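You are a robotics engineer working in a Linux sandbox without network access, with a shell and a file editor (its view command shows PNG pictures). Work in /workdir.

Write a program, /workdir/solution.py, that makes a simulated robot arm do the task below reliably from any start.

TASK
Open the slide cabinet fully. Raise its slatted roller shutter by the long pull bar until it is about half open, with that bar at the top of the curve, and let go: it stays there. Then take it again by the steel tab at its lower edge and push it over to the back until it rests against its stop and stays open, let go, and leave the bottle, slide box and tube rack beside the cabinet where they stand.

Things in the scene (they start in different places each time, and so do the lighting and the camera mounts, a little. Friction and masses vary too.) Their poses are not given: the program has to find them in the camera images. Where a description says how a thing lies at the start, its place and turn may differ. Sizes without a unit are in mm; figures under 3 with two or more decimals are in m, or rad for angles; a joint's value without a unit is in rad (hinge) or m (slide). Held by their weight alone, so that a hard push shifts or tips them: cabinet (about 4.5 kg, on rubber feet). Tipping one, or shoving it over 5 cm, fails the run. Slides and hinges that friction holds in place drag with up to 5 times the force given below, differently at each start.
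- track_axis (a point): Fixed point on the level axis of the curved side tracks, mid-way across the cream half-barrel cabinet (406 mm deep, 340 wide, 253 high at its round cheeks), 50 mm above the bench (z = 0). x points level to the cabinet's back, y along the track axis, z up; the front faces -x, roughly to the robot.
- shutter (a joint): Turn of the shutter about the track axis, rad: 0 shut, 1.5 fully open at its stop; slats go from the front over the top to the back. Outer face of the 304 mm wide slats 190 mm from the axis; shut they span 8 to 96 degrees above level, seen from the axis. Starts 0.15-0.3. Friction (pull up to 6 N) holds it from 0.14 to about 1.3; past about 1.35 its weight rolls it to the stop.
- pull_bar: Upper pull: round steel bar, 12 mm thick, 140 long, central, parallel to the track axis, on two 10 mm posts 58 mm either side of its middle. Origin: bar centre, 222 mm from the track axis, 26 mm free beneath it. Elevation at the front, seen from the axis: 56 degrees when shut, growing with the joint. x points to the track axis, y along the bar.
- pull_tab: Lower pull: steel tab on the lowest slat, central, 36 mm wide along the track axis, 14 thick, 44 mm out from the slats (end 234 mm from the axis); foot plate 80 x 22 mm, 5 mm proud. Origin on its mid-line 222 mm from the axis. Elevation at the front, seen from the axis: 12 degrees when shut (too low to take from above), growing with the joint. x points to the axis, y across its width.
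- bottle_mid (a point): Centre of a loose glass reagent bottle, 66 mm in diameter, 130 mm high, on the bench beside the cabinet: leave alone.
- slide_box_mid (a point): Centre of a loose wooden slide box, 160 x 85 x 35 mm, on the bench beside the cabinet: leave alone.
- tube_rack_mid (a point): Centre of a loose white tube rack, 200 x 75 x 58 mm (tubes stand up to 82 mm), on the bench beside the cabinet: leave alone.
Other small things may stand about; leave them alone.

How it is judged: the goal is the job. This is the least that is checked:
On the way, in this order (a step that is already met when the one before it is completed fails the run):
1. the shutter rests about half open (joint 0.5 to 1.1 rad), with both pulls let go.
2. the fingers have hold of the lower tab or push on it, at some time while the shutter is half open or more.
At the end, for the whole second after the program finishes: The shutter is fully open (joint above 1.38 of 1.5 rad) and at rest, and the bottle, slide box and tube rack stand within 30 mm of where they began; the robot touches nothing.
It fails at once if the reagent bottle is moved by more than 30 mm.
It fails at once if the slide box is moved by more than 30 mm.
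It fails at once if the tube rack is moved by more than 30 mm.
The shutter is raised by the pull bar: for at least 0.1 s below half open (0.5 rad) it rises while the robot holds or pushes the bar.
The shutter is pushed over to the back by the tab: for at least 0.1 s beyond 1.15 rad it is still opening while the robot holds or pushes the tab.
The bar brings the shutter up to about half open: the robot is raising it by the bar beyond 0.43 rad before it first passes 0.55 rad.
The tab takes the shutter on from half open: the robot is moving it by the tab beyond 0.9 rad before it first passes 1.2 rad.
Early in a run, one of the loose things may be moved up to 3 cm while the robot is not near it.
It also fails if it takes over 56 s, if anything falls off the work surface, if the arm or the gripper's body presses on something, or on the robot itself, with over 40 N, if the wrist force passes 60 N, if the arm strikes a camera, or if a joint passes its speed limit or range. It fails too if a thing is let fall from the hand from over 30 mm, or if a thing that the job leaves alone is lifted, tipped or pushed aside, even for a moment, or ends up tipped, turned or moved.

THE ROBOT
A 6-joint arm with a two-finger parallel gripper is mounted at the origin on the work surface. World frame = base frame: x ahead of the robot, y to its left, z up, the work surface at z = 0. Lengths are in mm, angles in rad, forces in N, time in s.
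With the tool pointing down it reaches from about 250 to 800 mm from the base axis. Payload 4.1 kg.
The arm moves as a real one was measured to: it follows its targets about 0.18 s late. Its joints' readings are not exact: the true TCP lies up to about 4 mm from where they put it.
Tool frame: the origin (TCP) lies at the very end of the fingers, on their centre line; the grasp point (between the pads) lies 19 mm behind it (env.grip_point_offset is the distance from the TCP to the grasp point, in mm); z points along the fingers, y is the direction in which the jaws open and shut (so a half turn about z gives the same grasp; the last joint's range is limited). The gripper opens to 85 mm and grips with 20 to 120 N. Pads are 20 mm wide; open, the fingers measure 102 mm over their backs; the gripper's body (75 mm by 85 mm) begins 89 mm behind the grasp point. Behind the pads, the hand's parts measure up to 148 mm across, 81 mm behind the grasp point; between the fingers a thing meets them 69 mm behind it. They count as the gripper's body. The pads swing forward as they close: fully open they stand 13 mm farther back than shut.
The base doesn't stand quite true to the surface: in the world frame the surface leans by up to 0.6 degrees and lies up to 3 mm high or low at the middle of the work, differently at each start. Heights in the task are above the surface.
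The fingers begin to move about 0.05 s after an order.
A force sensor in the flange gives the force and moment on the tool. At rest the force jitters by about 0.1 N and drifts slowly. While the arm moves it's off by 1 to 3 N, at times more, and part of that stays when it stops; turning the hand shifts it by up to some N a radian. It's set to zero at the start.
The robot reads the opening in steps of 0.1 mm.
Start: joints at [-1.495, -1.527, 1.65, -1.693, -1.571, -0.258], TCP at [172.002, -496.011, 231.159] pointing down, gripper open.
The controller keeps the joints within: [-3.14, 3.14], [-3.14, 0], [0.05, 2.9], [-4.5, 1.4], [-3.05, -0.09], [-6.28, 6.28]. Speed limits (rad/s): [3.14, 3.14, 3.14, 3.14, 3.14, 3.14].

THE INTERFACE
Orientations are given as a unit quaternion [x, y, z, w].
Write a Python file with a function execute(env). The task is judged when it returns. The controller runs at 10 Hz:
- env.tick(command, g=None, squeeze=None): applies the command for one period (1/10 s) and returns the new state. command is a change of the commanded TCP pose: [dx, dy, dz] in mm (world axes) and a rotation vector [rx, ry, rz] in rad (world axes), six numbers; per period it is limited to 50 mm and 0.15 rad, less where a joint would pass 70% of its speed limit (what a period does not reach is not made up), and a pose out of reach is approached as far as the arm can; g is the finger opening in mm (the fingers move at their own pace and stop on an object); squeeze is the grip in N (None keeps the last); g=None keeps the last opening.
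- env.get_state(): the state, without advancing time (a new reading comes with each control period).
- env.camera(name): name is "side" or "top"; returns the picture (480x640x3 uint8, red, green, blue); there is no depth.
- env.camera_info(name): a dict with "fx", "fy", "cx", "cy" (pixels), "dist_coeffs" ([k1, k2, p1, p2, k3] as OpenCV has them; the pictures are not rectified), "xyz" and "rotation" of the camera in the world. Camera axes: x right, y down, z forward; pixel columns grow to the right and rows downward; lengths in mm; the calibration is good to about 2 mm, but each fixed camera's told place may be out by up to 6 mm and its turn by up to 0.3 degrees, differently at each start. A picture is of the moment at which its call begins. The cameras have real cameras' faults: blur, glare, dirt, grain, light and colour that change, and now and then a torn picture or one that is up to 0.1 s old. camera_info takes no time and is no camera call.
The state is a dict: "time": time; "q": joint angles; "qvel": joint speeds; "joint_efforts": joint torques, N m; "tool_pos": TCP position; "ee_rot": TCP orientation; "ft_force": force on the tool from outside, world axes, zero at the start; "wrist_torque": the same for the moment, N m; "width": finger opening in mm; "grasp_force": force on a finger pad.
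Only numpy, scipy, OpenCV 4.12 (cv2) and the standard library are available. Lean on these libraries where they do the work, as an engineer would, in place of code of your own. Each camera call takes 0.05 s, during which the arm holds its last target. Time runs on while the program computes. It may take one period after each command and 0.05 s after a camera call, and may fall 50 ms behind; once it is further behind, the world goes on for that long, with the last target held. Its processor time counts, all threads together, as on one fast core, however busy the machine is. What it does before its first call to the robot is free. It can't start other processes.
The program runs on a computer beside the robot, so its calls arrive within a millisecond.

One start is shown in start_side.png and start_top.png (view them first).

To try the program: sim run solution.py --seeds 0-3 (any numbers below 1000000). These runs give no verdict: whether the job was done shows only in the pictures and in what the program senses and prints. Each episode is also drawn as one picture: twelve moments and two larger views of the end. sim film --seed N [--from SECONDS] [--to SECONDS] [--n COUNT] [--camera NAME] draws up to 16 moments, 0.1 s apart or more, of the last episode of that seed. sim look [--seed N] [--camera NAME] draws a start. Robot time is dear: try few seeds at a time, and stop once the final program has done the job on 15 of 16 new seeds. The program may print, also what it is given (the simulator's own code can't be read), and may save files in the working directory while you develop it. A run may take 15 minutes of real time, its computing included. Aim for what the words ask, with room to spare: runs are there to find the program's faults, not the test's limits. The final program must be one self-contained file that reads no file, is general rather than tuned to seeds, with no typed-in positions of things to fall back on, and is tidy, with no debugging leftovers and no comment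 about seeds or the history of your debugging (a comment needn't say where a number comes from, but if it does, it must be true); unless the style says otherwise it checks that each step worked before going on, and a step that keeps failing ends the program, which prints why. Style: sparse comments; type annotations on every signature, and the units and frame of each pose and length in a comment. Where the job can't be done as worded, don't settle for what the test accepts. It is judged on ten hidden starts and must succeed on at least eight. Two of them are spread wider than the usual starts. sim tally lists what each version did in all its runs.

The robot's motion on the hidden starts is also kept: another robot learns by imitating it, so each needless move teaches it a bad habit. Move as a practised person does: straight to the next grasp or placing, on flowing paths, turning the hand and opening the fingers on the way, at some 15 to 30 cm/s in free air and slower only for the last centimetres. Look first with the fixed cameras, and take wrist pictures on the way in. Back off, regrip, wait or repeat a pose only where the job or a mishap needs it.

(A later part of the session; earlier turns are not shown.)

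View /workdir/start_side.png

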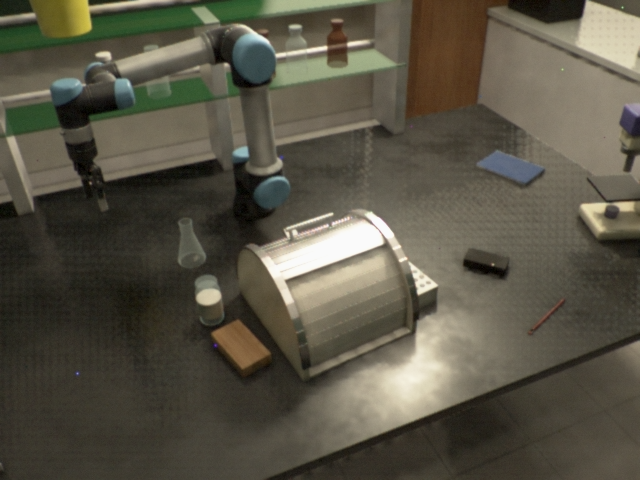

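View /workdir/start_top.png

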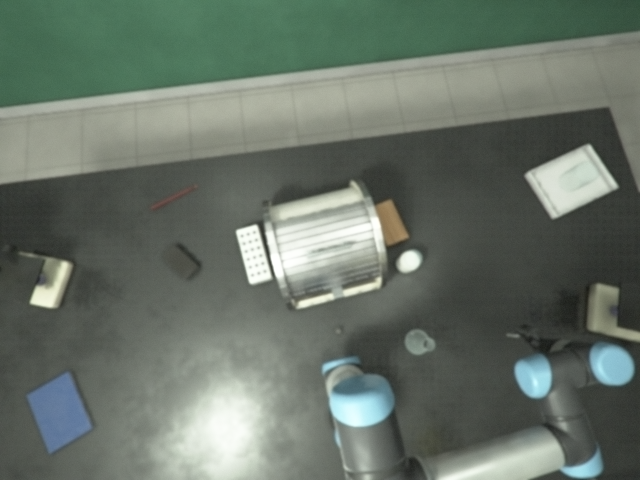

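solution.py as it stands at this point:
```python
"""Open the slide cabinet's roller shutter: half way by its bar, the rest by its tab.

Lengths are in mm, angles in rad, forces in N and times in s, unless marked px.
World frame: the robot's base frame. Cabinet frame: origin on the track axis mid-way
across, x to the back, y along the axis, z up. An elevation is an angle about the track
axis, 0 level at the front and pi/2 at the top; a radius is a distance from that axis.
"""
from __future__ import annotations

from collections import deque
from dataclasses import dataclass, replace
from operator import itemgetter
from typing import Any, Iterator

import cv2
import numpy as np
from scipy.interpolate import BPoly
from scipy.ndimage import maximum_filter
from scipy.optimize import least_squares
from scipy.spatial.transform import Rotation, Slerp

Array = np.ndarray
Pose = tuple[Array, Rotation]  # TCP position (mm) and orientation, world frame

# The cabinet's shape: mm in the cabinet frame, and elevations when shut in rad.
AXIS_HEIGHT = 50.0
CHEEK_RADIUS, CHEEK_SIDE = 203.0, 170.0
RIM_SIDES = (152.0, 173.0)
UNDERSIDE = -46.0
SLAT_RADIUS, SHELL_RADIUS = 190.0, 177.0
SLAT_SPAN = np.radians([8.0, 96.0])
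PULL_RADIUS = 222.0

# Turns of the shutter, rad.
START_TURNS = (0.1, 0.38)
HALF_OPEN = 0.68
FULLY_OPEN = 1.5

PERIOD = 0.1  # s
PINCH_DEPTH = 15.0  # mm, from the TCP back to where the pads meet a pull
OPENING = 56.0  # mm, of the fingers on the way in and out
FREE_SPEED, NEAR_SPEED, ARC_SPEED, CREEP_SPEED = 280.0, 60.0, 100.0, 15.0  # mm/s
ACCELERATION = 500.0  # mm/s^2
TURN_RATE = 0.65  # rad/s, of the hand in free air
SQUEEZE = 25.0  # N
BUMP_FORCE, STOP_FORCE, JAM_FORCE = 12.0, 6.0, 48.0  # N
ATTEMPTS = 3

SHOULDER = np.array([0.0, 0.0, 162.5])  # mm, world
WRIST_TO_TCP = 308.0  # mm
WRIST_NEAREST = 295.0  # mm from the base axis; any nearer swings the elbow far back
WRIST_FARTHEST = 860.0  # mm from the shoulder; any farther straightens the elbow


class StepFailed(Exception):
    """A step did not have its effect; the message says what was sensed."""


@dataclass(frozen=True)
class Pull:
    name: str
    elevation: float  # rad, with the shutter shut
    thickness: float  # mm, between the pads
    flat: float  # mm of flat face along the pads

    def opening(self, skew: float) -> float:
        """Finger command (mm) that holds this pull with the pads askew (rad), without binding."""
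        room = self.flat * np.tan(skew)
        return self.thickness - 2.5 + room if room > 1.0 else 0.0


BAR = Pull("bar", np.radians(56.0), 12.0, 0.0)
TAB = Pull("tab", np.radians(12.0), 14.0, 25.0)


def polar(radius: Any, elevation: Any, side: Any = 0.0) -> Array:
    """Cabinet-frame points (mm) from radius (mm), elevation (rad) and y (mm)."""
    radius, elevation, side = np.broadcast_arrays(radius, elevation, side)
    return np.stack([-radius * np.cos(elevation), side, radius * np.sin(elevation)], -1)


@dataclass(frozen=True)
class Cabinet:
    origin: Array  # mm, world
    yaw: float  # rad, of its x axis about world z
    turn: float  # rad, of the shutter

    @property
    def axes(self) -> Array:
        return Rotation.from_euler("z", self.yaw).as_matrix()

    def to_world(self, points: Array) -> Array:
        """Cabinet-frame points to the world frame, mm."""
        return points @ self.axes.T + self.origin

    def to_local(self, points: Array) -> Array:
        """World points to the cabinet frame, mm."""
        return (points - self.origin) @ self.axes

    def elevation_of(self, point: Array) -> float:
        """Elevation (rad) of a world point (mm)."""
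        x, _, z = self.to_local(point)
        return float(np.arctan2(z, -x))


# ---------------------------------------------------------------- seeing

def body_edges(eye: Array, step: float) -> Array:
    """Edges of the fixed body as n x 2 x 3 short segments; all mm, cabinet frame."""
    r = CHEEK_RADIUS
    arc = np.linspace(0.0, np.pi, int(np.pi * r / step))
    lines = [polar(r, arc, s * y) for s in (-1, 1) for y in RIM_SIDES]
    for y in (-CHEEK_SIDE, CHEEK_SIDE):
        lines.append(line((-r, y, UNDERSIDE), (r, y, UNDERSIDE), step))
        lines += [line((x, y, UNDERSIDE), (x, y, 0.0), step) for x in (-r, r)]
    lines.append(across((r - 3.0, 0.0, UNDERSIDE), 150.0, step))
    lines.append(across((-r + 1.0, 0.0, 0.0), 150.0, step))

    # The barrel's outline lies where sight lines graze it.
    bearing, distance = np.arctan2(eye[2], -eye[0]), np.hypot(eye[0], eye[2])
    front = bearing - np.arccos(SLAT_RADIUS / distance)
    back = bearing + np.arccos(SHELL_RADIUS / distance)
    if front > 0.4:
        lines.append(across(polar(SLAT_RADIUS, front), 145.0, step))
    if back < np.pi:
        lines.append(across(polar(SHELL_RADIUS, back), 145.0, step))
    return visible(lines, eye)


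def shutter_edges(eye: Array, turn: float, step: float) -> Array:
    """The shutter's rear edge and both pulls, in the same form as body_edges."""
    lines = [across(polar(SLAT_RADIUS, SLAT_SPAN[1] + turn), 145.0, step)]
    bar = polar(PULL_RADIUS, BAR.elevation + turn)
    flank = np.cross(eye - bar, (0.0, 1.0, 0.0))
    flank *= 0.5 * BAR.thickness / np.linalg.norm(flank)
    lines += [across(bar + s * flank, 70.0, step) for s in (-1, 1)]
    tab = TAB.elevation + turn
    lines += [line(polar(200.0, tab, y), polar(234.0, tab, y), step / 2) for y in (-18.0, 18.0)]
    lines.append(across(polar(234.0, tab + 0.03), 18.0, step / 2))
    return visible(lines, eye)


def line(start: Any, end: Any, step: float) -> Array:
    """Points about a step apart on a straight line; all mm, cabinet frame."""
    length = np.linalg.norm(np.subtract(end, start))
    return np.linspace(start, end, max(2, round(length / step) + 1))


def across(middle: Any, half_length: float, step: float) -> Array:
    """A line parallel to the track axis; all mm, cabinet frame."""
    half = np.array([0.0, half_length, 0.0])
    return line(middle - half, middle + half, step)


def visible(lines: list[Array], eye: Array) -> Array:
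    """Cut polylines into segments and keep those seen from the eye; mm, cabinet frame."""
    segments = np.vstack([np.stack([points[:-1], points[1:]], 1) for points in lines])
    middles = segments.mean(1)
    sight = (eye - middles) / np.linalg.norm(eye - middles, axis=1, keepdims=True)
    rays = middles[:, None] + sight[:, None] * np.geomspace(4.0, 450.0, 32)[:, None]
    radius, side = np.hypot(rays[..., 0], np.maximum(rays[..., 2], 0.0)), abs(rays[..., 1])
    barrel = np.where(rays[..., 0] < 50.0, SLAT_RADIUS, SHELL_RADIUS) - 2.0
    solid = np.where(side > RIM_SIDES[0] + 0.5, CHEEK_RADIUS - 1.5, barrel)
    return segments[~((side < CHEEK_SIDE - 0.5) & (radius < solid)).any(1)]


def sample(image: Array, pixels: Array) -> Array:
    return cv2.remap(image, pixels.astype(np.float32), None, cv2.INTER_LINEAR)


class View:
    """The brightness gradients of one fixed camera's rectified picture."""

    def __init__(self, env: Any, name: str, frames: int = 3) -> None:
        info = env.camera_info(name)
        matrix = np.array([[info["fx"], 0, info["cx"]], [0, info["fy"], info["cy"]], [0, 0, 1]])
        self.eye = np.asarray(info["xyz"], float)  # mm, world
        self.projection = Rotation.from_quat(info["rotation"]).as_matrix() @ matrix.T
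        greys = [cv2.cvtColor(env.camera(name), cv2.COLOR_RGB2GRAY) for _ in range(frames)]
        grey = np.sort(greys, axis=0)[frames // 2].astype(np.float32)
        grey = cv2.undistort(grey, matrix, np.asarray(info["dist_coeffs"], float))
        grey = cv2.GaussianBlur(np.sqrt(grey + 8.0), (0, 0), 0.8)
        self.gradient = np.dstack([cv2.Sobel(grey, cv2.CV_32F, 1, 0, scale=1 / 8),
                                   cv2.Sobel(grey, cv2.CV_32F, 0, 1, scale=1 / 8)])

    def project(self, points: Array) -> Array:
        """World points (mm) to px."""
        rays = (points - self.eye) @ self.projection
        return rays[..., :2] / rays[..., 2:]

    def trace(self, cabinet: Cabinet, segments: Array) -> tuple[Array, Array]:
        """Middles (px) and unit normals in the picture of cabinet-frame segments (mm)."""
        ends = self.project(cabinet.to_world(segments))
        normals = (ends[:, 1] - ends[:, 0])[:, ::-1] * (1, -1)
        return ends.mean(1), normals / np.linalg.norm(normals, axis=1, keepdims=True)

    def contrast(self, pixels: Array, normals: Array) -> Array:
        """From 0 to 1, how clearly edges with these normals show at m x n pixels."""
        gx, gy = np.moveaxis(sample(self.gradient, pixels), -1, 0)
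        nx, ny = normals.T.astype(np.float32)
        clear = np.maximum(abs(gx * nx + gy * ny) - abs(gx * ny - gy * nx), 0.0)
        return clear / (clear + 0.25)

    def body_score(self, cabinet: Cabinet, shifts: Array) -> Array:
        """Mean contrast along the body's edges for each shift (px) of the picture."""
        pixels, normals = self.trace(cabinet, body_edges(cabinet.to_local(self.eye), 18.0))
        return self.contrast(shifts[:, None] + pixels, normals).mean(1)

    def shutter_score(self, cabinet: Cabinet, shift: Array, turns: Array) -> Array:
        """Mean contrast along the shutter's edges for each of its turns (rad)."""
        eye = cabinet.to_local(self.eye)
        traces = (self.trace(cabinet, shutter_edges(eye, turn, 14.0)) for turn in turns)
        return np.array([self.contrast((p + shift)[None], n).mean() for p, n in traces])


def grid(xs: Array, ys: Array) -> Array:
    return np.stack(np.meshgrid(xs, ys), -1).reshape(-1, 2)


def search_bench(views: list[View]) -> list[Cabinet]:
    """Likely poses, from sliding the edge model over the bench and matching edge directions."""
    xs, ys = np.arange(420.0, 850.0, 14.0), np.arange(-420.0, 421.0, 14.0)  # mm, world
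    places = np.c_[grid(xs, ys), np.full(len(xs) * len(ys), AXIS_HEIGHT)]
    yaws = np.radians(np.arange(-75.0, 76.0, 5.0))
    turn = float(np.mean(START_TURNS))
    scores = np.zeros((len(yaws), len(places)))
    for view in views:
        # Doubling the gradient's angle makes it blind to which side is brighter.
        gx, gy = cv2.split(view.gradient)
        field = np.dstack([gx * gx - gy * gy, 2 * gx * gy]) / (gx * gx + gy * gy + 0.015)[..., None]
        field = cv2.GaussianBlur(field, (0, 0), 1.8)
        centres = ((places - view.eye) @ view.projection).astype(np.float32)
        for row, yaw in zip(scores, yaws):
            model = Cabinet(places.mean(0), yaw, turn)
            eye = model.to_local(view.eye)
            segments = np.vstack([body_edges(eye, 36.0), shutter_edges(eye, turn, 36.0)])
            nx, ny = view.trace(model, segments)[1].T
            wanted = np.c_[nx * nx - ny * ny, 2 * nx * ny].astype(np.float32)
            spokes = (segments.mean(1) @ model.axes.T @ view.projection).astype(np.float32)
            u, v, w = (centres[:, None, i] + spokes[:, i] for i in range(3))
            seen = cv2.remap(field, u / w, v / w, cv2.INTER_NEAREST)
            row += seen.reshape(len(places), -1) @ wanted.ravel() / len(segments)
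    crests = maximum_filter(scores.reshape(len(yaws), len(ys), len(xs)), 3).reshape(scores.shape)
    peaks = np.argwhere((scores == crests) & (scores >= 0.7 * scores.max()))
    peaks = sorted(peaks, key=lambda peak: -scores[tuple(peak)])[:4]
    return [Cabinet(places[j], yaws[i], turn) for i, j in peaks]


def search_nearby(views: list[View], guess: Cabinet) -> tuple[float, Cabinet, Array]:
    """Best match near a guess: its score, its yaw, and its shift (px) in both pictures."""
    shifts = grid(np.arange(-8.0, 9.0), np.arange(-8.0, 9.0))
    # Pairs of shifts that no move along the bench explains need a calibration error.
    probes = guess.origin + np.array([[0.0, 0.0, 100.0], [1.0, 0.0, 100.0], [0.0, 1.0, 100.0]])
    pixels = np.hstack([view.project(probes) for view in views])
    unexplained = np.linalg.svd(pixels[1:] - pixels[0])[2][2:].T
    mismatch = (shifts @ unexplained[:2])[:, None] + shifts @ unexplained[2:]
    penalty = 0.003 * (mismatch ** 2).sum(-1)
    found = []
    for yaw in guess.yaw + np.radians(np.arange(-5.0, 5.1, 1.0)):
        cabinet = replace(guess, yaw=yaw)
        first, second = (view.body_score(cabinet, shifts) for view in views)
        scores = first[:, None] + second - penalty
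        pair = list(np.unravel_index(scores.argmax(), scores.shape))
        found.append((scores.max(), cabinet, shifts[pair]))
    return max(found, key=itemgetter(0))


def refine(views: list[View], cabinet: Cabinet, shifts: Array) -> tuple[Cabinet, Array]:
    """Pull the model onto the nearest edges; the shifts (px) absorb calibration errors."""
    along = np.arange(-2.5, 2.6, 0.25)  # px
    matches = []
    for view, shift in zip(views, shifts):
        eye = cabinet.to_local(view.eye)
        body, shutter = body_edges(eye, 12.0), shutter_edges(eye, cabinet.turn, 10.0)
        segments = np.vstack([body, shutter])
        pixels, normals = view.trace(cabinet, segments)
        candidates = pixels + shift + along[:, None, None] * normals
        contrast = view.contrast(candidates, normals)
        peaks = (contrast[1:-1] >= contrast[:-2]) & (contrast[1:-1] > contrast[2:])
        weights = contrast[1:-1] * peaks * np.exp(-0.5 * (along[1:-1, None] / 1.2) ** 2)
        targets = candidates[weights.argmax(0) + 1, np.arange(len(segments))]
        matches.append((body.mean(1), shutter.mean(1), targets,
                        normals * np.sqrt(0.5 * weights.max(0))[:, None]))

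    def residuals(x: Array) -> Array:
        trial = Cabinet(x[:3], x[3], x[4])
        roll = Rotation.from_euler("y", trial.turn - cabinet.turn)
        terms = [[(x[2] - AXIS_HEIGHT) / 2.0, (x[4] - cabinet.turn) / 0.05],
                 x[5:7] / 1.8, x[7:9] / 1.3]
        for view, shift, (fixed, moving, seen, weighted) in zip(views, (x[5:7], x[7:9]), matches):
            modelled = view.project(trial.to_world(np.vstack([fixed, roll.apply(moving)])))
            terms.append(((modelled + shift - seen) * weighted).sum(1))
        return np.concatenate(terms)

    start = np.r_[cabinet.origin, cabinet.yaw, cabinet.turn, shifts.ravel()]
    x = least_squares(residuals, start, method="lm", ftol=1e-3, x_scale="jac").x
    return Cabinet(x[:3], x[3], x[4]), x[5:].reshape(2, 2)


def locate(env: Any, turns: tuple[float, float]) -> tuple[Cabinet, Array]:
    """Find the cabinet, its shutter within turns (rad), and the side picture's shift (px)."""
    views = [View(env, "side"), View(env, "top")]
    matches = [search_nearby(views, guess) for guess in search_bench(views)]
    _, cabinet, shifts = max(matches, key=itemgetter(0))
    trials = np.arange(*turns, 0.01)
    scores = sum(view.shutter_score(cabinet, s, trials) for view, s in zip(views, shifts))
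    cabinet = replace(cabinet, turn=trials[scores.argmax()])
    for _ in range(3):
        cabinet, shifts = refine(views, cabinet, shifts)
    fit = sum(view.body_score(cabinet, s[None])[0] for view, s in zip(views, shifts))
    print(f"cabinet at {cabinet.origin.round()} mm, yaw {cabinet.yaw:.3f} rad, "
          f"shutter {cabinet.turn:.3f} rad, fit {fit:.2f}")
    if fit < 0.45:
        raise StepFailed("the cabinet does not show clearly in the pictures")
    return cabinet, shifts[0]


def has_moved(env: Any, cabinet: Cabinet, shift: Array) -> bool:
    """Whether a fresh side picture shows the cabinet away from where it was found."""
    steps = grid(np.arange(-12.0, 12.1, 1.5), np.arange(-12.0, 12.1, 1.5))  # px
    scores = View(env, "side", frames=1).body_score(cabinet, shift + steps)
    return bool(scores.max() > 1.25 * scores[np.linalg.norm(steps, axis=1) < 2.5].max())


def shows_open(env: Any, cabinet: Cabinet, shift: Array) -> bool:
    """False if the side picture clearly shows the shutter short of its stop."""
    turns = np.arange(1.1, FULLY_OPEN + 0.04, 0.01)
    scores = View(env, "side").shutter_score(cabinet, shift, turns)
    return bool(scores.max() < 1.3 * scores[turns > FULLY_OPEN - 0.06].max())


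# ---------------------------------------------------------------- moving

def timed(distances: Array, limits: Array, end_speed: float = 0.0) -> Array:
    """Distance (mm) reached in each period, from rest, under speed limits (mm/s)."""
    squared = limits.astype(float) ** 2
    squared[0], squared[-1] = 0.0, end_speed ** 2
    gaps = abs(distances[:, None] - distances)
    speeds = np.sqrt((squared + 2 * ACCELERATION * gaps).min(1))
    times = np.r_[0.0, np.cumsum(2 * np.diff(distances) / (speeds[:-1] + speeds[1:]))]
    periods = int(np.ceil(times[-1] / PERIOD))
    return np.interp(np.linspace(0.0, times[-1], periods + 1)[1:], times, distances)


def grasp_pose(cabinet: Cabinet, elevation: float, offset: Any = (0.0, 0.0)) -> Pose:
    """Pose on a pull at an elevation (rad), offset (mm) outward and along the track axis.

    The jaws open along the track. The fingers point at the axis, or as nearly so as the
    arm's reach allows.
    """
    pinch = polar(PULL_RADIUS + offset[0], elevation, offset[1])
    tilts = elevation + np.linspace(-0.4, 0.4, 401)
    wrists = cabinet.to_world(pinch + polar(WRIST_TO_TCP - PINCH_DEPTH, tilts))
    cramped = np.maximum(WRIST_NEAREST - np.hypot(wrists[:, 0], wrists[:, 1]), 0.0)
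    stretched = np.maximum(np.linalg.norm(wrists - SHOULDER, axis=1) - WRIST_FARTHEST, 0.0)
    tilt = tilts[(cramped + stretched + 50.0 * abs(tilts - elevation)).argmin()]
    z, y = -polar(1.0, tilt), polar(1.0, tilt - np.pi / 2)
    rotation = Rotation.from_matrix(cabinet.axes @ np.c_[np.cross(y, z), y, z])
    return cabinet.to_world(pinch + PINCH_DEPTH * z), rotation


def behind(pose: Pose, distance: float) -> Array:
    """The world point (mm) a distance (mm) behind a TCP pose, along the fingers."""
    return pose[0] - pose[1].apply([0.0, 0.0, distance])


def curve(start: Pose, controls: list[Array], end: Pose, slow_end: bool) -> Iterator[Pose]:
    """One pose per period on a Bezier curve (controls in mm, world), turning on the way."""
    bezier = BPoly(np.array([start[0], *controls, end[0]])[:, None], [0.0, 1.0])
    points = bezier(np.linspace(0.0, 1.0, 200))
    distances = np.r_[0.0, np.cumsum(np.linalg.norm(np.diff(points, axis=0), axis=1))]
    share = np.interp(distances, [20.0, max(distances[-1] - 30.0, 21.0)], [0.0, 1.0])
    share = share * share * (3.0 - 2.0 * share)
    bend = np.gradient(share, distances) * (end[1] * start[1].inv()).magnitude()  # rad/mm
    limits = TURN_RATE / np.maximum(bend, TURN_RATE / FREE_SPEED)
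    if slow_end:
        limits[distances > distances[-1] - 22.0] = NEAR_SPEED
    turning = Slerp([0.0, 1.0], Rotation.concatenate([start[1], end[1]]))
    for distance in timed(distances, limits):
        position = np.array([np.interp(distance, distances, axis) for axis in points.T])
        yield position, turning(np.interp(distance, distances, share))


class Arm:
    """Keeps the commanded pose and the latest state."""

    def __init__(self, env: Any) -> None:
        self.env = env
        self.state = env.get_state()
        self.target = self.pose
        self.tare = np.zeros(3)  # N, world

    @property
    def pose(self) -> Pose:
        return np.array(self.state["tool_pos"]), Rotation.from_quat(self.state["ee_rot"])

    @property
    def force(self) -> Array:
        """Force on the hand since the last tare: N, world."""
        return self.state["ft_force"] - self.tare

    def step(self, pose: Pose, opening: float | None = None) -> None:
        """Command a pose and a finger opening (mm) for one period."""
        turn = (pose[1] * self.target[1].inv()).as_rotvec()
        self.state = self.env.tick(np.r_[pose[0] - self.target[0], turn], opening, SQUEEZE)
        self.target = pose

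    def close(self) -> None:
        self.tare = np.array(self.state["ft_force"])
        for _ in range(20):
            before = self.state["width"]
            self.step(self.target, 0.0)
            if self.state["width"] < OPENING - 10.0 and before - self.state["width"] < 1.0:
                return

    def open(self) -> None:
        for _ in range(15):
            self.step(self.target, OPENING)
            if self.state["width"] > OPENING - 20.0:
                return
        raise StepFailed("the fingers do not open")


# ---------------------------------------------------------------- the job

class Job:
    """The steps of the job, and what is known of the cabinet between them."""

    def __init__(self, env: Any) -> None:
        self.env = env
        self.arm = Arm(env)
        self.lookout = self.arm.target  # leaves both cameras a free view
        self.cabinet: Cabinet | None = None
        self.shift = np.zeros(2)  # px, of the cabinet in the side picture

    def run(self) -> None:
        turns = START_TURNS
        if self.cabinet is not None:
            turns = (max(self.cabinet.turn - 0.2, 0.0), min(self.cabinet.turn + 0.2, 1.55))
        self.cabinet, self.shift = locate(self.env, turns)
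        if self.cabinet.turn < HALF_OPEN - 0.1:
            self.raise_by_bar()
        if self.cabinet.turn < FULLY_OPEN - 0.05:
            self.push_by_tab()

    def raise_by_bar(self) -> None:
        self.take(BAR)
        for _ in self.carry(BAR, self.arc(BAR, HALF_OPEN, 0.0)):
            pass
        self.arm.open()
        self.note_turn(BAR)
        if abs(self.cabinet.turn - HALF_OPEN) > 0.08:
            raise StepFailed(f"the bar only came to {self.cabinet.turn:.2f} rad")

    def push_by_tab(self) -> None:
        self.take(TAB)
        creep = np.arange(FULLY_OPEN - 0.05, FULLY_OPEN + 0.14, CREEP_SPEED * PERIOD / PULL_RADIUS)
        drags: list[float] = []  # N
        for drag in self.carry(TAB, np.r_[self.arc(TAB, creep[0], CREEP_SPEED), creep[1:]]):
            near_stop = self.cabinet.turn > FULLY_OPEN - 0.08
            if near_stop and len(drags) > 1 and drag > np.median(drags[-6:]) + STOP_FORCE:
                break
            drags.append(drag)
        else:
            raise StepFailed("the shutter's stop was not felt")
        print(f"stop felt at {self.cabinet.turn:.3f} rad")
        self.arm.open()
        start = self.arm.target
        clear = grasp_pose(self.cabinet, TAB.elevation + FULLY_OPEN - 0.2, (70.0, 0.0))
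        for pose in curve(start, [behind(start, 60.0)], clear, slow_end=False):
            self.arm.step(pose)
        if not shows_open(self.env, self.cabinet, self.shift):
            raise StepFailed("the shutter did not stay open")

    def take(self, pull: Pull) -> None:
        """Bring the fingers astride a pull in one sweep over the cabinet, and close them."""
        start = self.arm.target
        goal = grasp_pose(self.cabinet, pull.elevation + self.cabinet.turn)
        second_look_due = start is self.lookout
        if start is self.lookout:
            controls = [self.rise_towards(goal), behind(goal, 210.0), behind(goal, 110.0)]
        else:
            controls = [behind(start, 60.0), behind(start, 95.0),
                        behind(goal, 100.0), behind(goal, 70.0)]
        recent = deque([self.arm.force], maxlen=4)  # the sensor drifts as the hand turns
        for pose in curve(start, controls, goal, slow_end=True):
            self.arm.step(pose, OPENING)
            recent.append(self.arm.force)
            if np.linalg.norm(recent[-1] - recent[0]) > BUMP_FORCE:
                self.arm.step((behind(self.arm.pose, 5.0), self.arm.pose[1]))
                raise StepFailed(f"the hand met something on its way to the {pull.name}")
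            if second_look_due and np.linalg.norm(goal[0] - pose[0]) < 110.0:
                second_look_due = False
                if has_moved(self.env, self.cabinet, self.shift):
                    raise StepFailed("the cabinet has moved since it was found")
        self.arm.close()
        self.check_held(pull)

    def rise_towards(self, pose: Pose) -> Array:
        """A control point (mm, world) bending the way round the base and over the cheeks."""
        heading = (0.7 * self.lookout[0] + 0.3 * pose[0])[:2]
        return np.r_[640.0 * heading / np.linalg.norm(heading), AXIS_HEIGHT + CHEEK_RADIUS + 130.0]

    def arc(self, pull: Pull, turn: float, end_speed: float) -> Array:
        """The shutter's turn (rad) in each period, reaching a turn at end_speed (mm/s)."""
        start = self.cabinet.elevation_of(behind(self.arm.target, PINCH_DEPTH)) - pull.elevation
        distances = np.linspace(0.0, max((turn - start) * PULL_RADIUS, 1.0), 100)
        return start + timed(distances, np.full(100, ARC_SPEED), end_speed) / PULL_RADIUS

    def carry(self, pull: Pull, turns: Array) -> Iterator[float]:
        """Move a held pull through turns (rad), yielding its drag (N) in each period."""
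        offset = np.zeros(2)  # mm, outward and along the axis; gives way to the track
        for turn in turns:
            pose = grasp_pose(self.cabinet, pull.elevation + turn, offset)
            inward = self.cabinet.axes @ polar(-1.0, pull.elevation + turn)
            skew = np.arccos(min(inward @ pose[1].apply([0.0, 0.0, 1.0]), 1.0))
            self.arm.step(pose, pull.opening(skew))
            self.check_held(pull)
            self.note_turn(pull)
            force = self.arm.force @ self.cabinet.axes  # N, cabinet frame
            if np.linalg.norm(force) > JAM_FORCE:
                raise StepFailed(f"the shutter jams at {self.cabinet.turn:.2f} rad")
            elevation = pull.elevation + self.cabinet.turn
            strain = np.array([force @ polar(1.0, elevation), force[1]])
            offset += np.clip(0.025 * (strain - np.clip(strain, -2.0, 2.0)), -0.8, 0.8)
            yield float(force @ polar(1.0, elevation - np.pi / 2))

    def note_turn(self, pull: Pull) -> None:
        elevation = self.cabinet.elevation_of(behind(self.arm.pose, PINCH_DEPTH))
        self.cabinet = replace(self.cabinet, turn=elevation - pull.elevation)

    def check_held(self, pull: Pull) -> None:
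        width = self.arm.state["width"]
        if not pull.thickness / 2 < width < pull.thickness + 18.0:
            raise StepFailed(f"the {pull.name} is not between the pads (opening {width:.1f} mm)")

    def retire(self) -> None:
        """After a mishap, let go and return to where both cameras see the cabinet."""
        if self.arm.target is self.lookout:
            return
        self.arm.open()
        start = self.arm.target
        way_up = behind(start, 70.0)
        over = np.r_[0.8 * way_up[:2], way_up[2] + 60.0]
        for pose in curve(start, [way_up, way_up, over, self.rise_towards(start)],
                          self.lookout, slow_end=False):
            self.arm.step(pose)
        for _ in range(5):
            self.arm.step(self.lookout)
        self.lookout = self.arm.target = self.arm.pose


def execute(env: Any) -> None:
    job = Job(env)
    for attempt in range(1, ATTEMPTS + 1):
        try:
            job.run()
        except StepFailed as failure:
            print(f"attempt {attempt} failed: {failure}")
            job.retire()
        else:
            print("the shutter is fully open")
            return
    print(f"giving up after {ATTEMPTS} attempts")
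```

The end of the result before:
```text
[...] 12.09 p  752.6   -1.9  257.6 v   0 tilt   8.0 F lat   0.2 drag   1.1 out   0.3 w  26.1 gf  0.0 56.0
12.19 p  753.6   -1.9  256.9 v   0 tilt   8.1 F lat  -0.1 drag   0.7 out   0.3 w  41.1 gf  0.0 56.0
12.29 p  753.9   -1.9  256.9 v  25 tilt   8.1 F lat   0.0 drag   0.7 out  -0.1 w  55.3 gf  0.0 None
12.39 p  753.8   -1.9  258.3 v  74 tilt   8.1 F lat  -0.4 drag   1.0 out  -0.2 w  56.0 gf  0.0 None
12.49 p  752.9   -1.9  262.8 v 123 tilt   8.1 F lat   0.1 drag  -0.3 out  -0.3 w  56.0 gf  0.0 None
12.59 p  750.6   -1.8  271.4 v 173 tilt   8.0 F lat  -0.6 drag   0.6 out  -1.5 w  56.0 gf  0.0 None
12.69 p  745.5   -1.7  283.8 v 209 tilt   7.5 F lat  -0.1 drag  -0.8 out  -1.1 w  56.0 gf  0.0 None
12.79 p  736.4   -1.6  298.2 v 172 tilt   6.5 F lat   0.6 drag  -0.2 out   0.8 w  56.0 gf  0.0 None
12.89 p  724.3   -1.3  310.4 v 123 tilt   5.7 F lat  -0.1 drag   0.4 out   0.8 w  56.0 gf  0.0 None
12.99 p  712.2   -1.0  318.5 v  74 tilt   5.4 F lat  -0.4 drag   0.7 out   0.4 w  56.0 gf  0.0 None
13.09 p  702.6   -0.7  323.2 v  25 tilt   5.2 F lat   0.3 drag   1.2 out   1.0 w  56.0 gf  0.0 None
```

```bash
cd /workdir; sed -i 's/14.0, 25.0)/14.0, 20.0)/; s/flat: float  # mm of flat face along the pads/flat: float  # mm of flat face that the pads bear on/' solution.py; sed -n '1,75p;/^# -* moving/,$p' solution.py; awk 'length>100' solution.py; python3 -m pyflakes solution.py 2>&1 | head -3
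```

```text
"""Open the slide cabinet's roller shutter: half way by its bar, the rest by its tab.

Lengths are in mm, angles in rad, forces in N and times in s, unless marked px.
World frame: the robot's base frame. Cabinet frame: origin on the track axis mid-way
across, x to the back, y along the axis, z up. An elevation is an angle about the track
axis, 0 level at the front and pi/2 at the top; a radius is a distance from that axis.
"""
from __future__ import annotations

from collections import deque
from dataclasses import dataclass, replace
from operator import itemgetter
from typing import Any, Iterator

import cv2
import numpy as np
from scipy.interpolate import BPoly
from scipy.ndimage import maximum_filter
from scipy.optimize import least_squares
from scipy.spatial.transform import Rotation, Slerp

Array = np.ndarray
Pose = tuple[Array, Rotation]  # TCP position (mm) and orientation, world frame

# The cabinet's shape: mm in the cabinet frame, and elevations when shut in rad.
AXIS_HEIGHT = 50.0
CHEEK_RADIUS, CHEEK_SIDE = 203.0, 170.0
RIM_SIDES = (152.0, 173.0)
UNDERSIDE = -46.0
SLAT_RADIUS, SHELL_RADIUS = 190.0, 177.0
SLAT_SPAN = np.radians([8.0, 96.0])
PULL_RADIUS = 222.0

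# Turns of the shutter, rad.
START_TURNS = (0.1, 0.38)
HALF_OPEN = 0.68
FULLY_OPEN = 1.5

PERIOD = 0.1  # s
PINCH_DEPTH = 15.0  # mm, from the TCP back to where the pads meet a pull
OPENING = 56.0  # mm, of the fingers on the way in and out
FREE_SPEED, NEAR_SPEED, ARC_SPEED, CREEP_SPEED = 280.0, 60.0, 100.0, 15.0  # mm/s
ACCELERATION = 500.0  # mm/s^2
TURN_RATE = 0.65  # rad/s, of the hand in free air
SQUEEZE = 25.0  # N
BUMP_FORCE, STOP_FORCE, JAM_FORCE = 12.0, 6.0, 48.0  # N
ATTEMPTS = 3

SHOULDER = np.array([0.0, 0.0, 162.5])  # mm, world
WRIST_TO_TCP = 308.0  # mm
WRIST_NEAREST = 295.0  # mm from the base axis; any nearer swings the elbow far back
WRIST_FARTHEST = 860.0  # mm from the shoulder; any farther straightens the elbow


class StepFailed(Exception):
    """A step did not have its effect; the message says what was sensed."""


@dataclass(frozen=True)
class Pull:
    name: str
    elevation: float  # rad, with the shutter shut
    thickness: float  # mm, between the pads
    flat: float  # mm of flat face that the pads bear on

    def opening(self, skew: float) -> float:
        """Finger command (mm) that holds this pull with the pads askew (rad), without binding."""
        room = self.flat * np.tan(skew)
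        return self.thickness - 2.5 + room if room > 1.0 else 0.0


BAR = Pull("bar", np.radians(56.0), 12.0, 0.0)
TAB = Pull("tab", np.radians(12.0), 14.0, 20.0)


# ---------------------------------------------------------------- moving

def timed(distances: Array, limits: Array, end_speed: float = 0.0) -> Array:
    """Distance (mm) reached in each period, from rest, under speed limits (mm/s)."""
    squared = limits.astype(float) ** 2
    squared[0], squared[-1] = 0.0, end_speed ** 2
    gaps = abs(distances[:, None] - distances)
    speeds = np.sqrt((squared + 2 * ACCELERATION * gaps).min(1))
    times = np.r_[0.0, np.cumsum(2 * np.diff(distances) / (speeds[:-1] + speeds[1:]))]
    periods = int(np.ceil(times[-1] / PERIOD))
    return np.interp(np.linspace(0.0, times[-1], periods + 1)[1:], times, distances)


def grasp_pose(cabinet: Cabinet, elevation: float, offset: Any = (0.0, 0.0)) -> Pose:
    """Pose on a pull at an elevation (rad), offset (mm) outward and along the track axis.

    The jaws open along the track. The fingers point at the axis, or as nearly so as the
    arm's reach allows.
    """
    pinch = polar(PULL_RADIUS + offset[0], elevation, offset[1])
    tilts = elevation + np.linspace(-0.4, 0.4, 401)
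    wrists = cabinet.to_world(pinch + polar(WRIST_TO_TCP - PINCH_DEPTH, tilts))
    cramped = np.maximum(WRIST_NEAREST - np.hypot(wrists[:, 0], wrists[:, 1]), 0.0)
    stretched = np.maximum(np.linalg.norm(wrists - SHOULDER, axis=1) - WRIST_FARTHEST, 0.0)
    tilt = tilts[(cramped + stretched + 50.0 * abs(tilts - elevation)).argmin()]
    z, y = -polar(1.0, tilt), polar(1.0, tilt - np.pi / 2)
    rotation = Rotation.from_matrix(cabinet.axes @ np.c_[np.cross(y, z), y, z])
    return cabinet.to_world(pinch + PINCH_DEPTH * z), rotation


def behind(pose: Pose, distance: float) -> Array:
    """The world point (mm) a distance (mm) behind a TCP pose, along the fingers."""
    return pose[0] - pose[1].apply([0.0, 0.0, distance])


def curve(start: Pose, controls: list[Array], end: Pose, slow_end: bool) -> Iterator[Pose]:
    """One pose per period on a Bezier curve (controls in mm, world), turning on the way."""
    bezier = BPoly(np.array([start[0], *controls, end[0]])[:, None], [0.0, 1.0])
    points = bezier(np.linspace(0.0, 1.0, 200))
    distances = np.r_[0.0, np.cumsum(np.linalg.norm(np.diff(points, axis=0), axis=1))]
    share = np.interp(distances, [20.0, max(distances[-1] - 30.0, 21.0)], [0.0, 1.0])
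    share = share * share * (3.0 - 2.0 * share)
    bend = np.gradient(share, distances) * (end[1] * start[1].inv()).magnitude()  # rad/mm
    limits = TURN_RATE / np.maximum(bend, TURN_RATE / FREE_SPEED)
    if slow_end:
        limits[distances > distances[-1] - 22.0] = NEAR_SPEED
    turning = Slerp([0.0, 1.0], Rotation.concatenate([start[1], end[1]]))
    for distance in timed(distances, limits):
        position = np.array([np.interp(distance, distances, axis) for axis in points.T])
        yield position, turning(np.interp(distance, distances, share))


class Arm:
    """Keeps the commanded pose and the latest state."""

    def __init__(self, env: Any) -> None:
        self.env = env
        self.state = env.get_state()
        self.target = self.pose
        self.tare = np.zeros(3)  # N, world

    @property
    def pose(self) -> Pose:
        return np.array(self.state["tool_pos"]), Rotation.from_quat(self.state["ee_rot"])

    @property
    def force(self) -> Array:
        """Force on the hand since the last tare: N, world."""
        return self.state["ft_force"] - self.tare

    def step(self, pose: Pose, opening: float | None = None) -> None:
        """Command a pose and a finger opening (mm) for one period."""
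        turn = (pose[1] * self.target[1].inv()).as_rotvec()
        self.state = self.env.tick(np.r_[pose[0] - self.target[0], turn], opening, SQUEEZE)
        self.target = pose

    def close(self) -> None:
        self.tare = np.array(self.state["ft_force"])
        for _ in range(20):
            before = self.state["width"]
            self.step(self.target, 0.0)
            if self.state["width"] < OPENING - 10.0 and before - self.state["width"] < 1.0:
                return

    def open(self) -> None:
        for _ in range(15):
            self.step(self.target, OPENING)
            if self.state["width"] > OPENING - 20.0:
                return
        raise StepFailed("the fingers do not open")


# ---------------------------------------------------------------- the job

class Job:
    """The steps of the job, and what is known of the cabinet between them."""

    def __init__(self, env: Any) -> None:
        self.env = env
        self.arm = Arm(env)
        self.lookout = self.arm.target  # leaves both cameras a free view
        self.cabinet: Cabinet | None = None
        self.shift = np.zeros(2)  # px, of the cabinet in the side picture

    def run(self) -> None:
        turns = START_TURNS
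        if self.cabinet is not None:
            turns = (max(self.cabinet.turn - 0.2, 0.0), min(self.cabinet.turn + 0.2, 1.55))
        self.cabinet, self.shift = locate(self.env, turns)
        if self.cabinet.turn < HALF_OPEN - 0.1:
            self.raise_by_bar()
        if self.cabinet.turn < FULLY_OPEN - 0.05:
            self.push_by_tab()

    def raise_by_bar(self) -> None:
        self.take(BAR)
        for _ in self.carry(BAR, self.arc(BAR, HALF_OPEN, 0.0)):
            pass
        self.arm.open()
        self.note_turn(BAR)
        if abs(self.cabinet.turn - HALF_OPEN) > 0.08:
            raise StepFailed(f"the bar only came to {self.cabinet.turn:.2f} rad")

    def push_by_tab(self) -> None:
        self.take(TAB)
        creep = np.arange(FULLY_OPEN - 0.05, FULLY_OPEN + 0.14, CREEP_SPEED * PERIOD / PULL_RADIUS)
        drags: list[float] = []  # N
        for drag in self.carry(TAB, np.r_[self.arc(TAB, creep[0], CREEP_SPEED), creep[1:]]):
            near_stop = self.cabinet.turn > FULLY_OPEN - 0.08
            if near_stop and len(drags) > 1 and drag > np.median(drags[-6:]) + STOP_FORCE:
                break
            drags.append(drag)
        else:
            raise StepFailed("the shutter's stop was not felt")
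        print(f"stop felt at {self.cabinet.turn:.3f} rad")
        self.arm.open()
        start = self.arm.target
        clear = grasp_pose(self.cabinet, TAB.elevation + FULLY_OPEN - 0.2, (70.0, 0.0))
        for pose in curve(start, [behind(start, 60.0)], clear, slow_end=False):
            self.arm.step(pose)
        if not shows_open(self.env, self.cabinet, self.shift):
            raise StepFailed("the shutter did not stay open")

    def take(self, pull: Pull) -> None:
        """Bring the fingers astride a pull in one sweep over the cabinet, and close them."""
        start = self.arm.target
        goal = grasp_pose(self.cabinet, pull.elevation + self.cabinet.turn)
        second_look_due = start is self.lookout
        if start is self.lookout:
            controls = [self.rise_towards(goal), behind(goal, 210.0), behind(goal, 110.0)]
        else:
            controls = [behind(start, 60.0), behind(start, 95.0),
                        behind(goal, 100.0), behind(goal, 70.0)]
        recent = deque([self.arm.force], maxlen=4)  # the sensor drifts as the hand turns
        for pose in curve(start, controls, goal, slow_end=True):
            self.arm.step(pose, OPENING)
            recent.append(self.arm.force)
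            if np.linalg.norm(recent[-1] - recent[0]) > BUMP_FORCE:
                self.arm.step((behind(self.arm.pose, 5.0), self.arm.pose[1]))
                raise StepFailed(f"the hand met something on its way to the {pull.name}")
            if second_look_due and np.linalg.norm(goal[0] - pose[0]) < 110.0:
                second_look_due = False
                if has_moved(self.env, self.cabinet, self.shift):
                    raise StepFailed("the cabinet has moved since it was found")
        self.arm.close()
        self.check_held(pull)

    def rise_towards(self, pose: Pose) -> Array:
        """A control point (mm, world) bending the way round the base and over the cheeks."""
        heading = (0.7 * self.lookout[0] + 0.3 * pose[0])[:2]
        return np.r_[640.0 * heading / np.linalg.norm(heading), AXIS_HEIGHT + CHEEK_RADIUS + 130.0]

    def arc(self, pull: Pull, turn: float, end_speed: float) -> Array:
        """The shutter's turn (rad) in each period, reaching a turn at end_speed (mm/s)."""
        start = self.cabinet.elevation_of(behind(self.arm.target, PINCH_DEPTH)) - pull.elevation
        distances = np.linspace(0.0, max((turn - start) * PULL_RADIUS, 1.0), 100)
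        return start + timed(distances, np.full(100, ARC_SPEED), end_speed) / PULL_RADIUS

    def carry(self, pull: Pull, turns: Array) -> Iterator[float]:
        """Move a held pull through turns (rad), yielding its drag (N) in each period."""
        offset = np.zeros(2)  # mm, outward and along the axis; gives way to the track
        for turn in turns:
            pose = grasp_pose(self.cabinet, pull.elevation + turn, offset)
            inward = self.cabinet.axes @ polar(-1.0, pull.elevation + turn)
            skew = np.arccos(min(inward @ pose[1].apply([0.0, 0.0, 1.0]), 1.0))
            self.arm.step(pose, pull.opening(skew))
            self.check_held(pull)
            self.note_turn(pull)
            force = self.arm.force @ self.cabinet.axes  # N, cabinet frame
            if np.linalg.norm(force) > JAM_FORCE:
                raise StepFailed(f"the shutter jams at {self.cabinet.turn:.2f} rad")
            elevation = pull.elevation + self.cabinet.turn
            strain = np.array([force @ polar(1.0, elevation), force[1]])
            offset += np.clip(0.025 * (strain - np.clip(strain, -2.0, 2.0)), -0.8, 0.8)
            yield float(force @ polar(1.0, elevation - np.pi / 2))

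    def note_turn(self, pull: Pull) -> None:
        elevation = self.cabinet.elevation_of(behind(self.arm.pose, PINCH_DEPTH))
        self.cabinet = replace(self.cabinet, turn=elevation - pull.elevation)

    def check_held(self, pull: Pull) -> None:
        width = self.arm.state["width"]
        if not pull.thickness / 2 < width < pull.thickness + 18.0:
            raise StepFailed(f"the {pull.name} is not between the pads (opening {width:.1f} mm)")

    def retire(self) -> None:
        """After a mishap, let go and return to where both cameras see the cabinet."""
        if self.arm.target is self.lookout:
            return
        self.arm.open()
        start = self.arm.target
        way_up = behind(start, 70.0)
        over = np.r_[0.8 * way_up[:2], way_up[2] + 60.0]
        for pose in curve(start, [way_up, way_up, over, self.rise_towards(start)],
                          self.lookout, slow_end=False):
            self.arm.step(pose)
        for _ in range(5):
            self.arm.step(self.lookout)
        self.lookout = self.arm.target = self.arm.pose


def execute(env: Any) -> None:
    job = Job(env)
    for attempt in range(1, ATTEMPTS + 1):
        try:
            job.run()
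        except StepFailed as failure:
            print(f"attempt {attempt} failed: {failure}")
            job.retire()
        else:
            print("the shutter is fully open")
            return
    print(f"giving up after {ATTEMPTS} attempts")
```

```bash
cd /workdir; sim run solution.py --seeds 2000-2015 > final.txt; grep -v -e printed -e drawn final.txt | sed 's/(forces.*limit)//; s/ of it while.*//' | tr -d '\n' | sed 's/seed /\nseed /g' | tr -s ' '; echo; sim tally | tail -4
python3 - <<'E'
import re,cv2,numpy as np
fs=re.findall(r'picture: (\S+)',open('final.txt').read());print(len(fs))
t=[cv2.resize(cv2.imread(f)[760:1080,720:1120],(480,384)) for f in fs]
cv2.imwrite('pics/ends.png',np.vstack([np.hstack(t[i:i+4]) for i in range(0,len(t)-3,4)]))
E
```

View /workdir/pics/ends.png

```text

seed 2000: ran (15.18 s, 0.28 s peaks : {'wrist_N': 14.02, 'joint_speed': 0.35} cabinet at [619. 37. 52.] mm, yaw -0.174 rad, shutter 0.272 rad, fit 1.11 stop felt at 1.526 rad the shutter is fully open
seed 2001: ran (14.7 s, 0.4 s peaks : {'wrist_N': 18.62, 'joint_speed': 0.38} cabinet at [668. -66. 52.] mm, yaw 0.280 rad, shutter 0.230 rad, fit 1.10 stop felt at 1.505 rad the shutter is fully open
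seed 2002: ran (15.54 s, 0.34 s peaks : {'wrist_N': 15.83, 'joint_speed': 0.38} cabinet at [653. 158. 51.] mm, yaw -0.190 rad, shutter 0.266 rad, fit 0.97 stop felt at 1.518 rad the shutter is fully open
seed 2003: ran (15.08 s, 0.18 s peaks : {'wrist_N': 16.98, 'joint_speed': 0.34} cabinet at [629. 147. 50.] mm, yaw 0.670 rad, shutter 0.313 rad, fit 1.00 stop felt at 1.516 rad the shutter is fully open
seed 2004: ran (14.95 s, 0.25 s peaks : {'wrist_N': 22.24, 'joint_speed': 0.44} cabinet at [704. -55. 53.] mm, yaw 0.301 rad, shutter 0.248 rad, fit 1.08 stop felt at 1.528 rad the shutter is fully open
seed 2005: ran (15.0 s, 0.2 s peaks : {'wrist_N': 22.15, 'joint_speed': 0.44} cabinet at [687. -89. 49.] mm, yaw 0.069 rad, shutter 0.152 rad, fit 1.04 stop felt at 1.528 rad the shutter is fully open
seed 2006: ran (14.97 s, 0.17 s peaks : {'wrist_N': 17.79, 'joint_speed': 0.4} cabinet at [655. 119. 50.] mm, yaw 0.229 rad, shutter 0.202 rad, fit 1.01 stop felt at 1.498 rad the shutter is fully open
seed 2007: ran (15.12 s, 0.32 s peaks : {'wrist_N': 18.69, 'joint_speed': 0.41} cabinet at [658. -78. 49.] mm, yaw -0.110 rad, shutter 0.194 rad, fit 1.02 stop felt at 1.530 rad the shutter is fully open
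seed 2008: ran (15.74 s, 0.24 s peaks : {'wrist_N': 21.08, 'joint_speed': 0.36} cabinet at [630. 129. 48.] mm, yaw -0.160 rad, shutter 0.210 rad, fit 0.99 stop felt at 1.536 rad the shutter is fully open
seed 2009: ran (14.75 s, 0.25 s peaks : {'wrist_N': 18.65, 'joint_speed': 0.34} cabinet at [603. 10. 53.] mm, yaw -0.189 rad, shutter 0.208 rad, fit 1.08 stop felt at 1.495 rad the shutter is fully open
seed 2010: ran (15.48 s, 0.38 s peaks : {'wrist_N': 19.44, 'joint_speed': 0.34} cabinet at [588. -42. 50.] mm, yaw -0.455 rad, shutter 0.289 rad, fit 0.84 stop felt at 1.553 rad the shutter is fully open
seed 2011: ran (14.81 s, 0.31 s peaks : {'wrist_N': 16.42, 'joint_speed': 0.32} cabinet at [603. -67. 49.] mm, yaw 0.210 rad, shutter 0.252 rad, fit 0.92 stop felt at 1.525 rad the shutter is fully open
seed 2012: ran (14.62 s, 0.22 s peaks : {'wrist_N': 15.61, 'joint_speed': 0.34} cabinet at [579. -39. 53.] mm, yaw 0.038 rad, shutter 0.276 rad, fit 1.16 stop felt at 1.531 rad the shutter is fully open
seed 2013: ran (14.76 s, 0.26 s peaks : {'wrist_N': 19.48, 'joint_speed': 0.39} cabinet at [653. -81. 51.] mm, yaw 0.102 rad, shutter 0.288 rad, fit 0.98 stop felt at 1.522 rad the shutter is fully open
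seed 2014: ran (14.89 s, 0.29 s peaks : {'wrist_N': 20.24, 'joint_speed': 0.39} cabinet at [653. -30. 52.] mm, yaw -0.263 rad, shutter 0.266 rad, fit 1.09 stop felt at 1.508 rad the shutter is fully open
seed 2015: ran (14.66 s, 0.26 s peaks : {'wrist_N': 18.94, 'joint_speed': 0.28} cabinet at [577. -72. 50.] mm, yaw 0.425 rad, shutter 0.175 rad, fit 1.09 stop felt at 1.515 rad the shutter is fully open16 run
version 5, fault.py: 1 runs, on seeds 11; peak wrist force 17 N, highest fall 0 mm, largest shift of a thing to be left alone 0 mm
version 6, dev.py: 8 runs, on seeds 100-107; peak wrist force 30 N, highest fall 0 mm, largest shift of a thing to be left alone 0 mm
version 7, fault.py: 1 runs, on seeds 107; peak wrist force 24 N, highest fall 0 mm, largest shift of a thing to be left alone 0 mm
version 8, solution.py as it stands: 16 runs, on seeds 2000-2015; peak wrist force 22 N, highest fall 0 mm, largest shift of a thing to be left alone 0 mm
16
```

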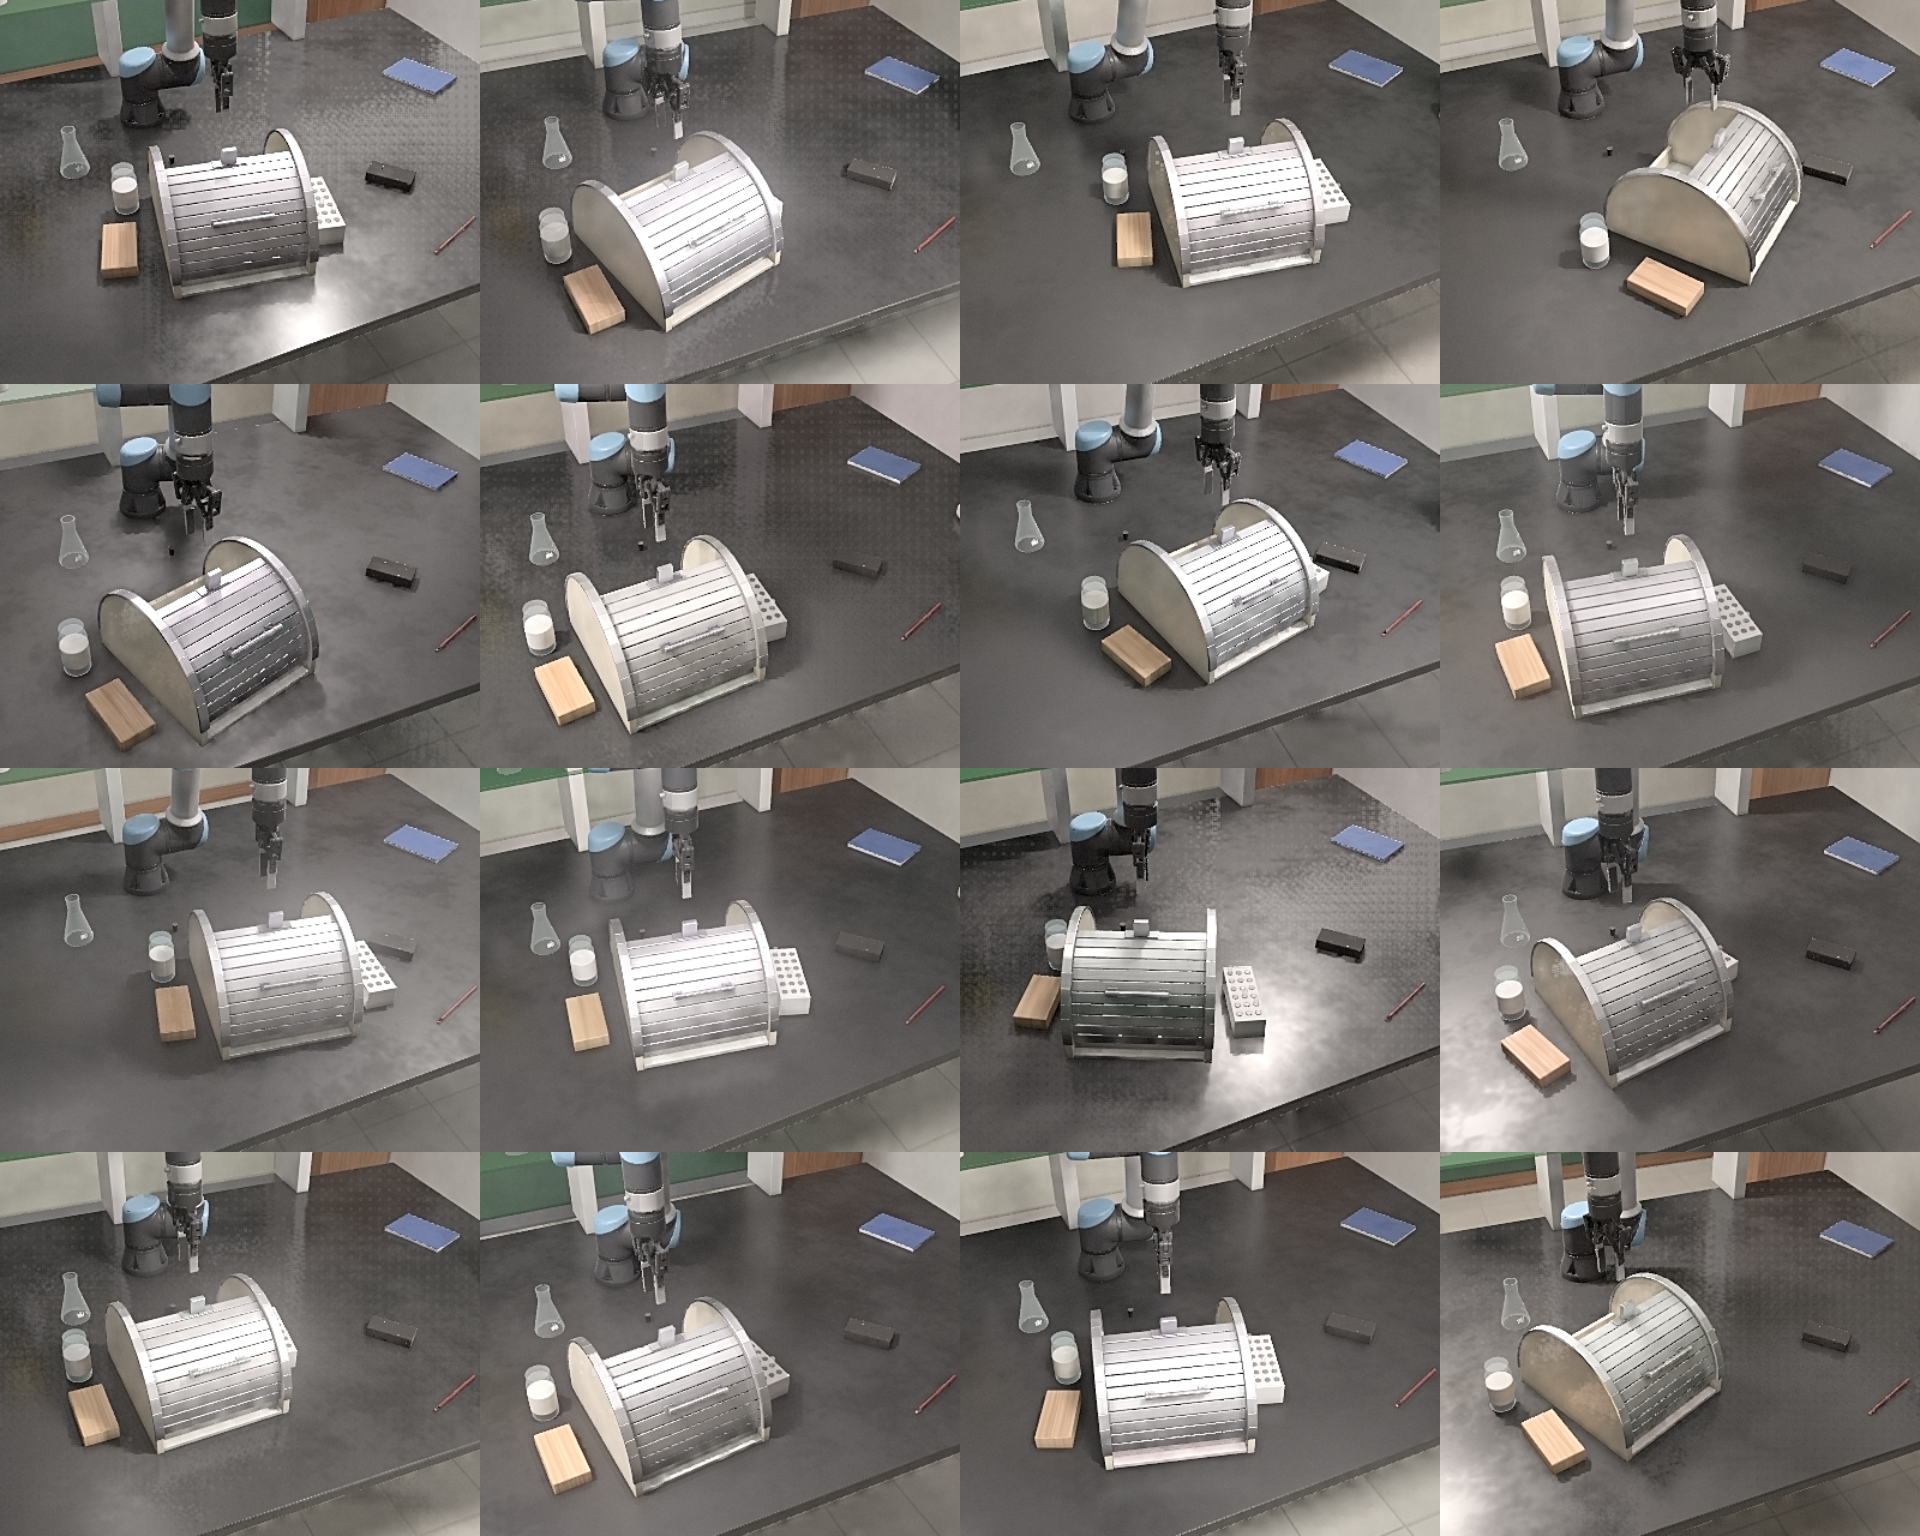

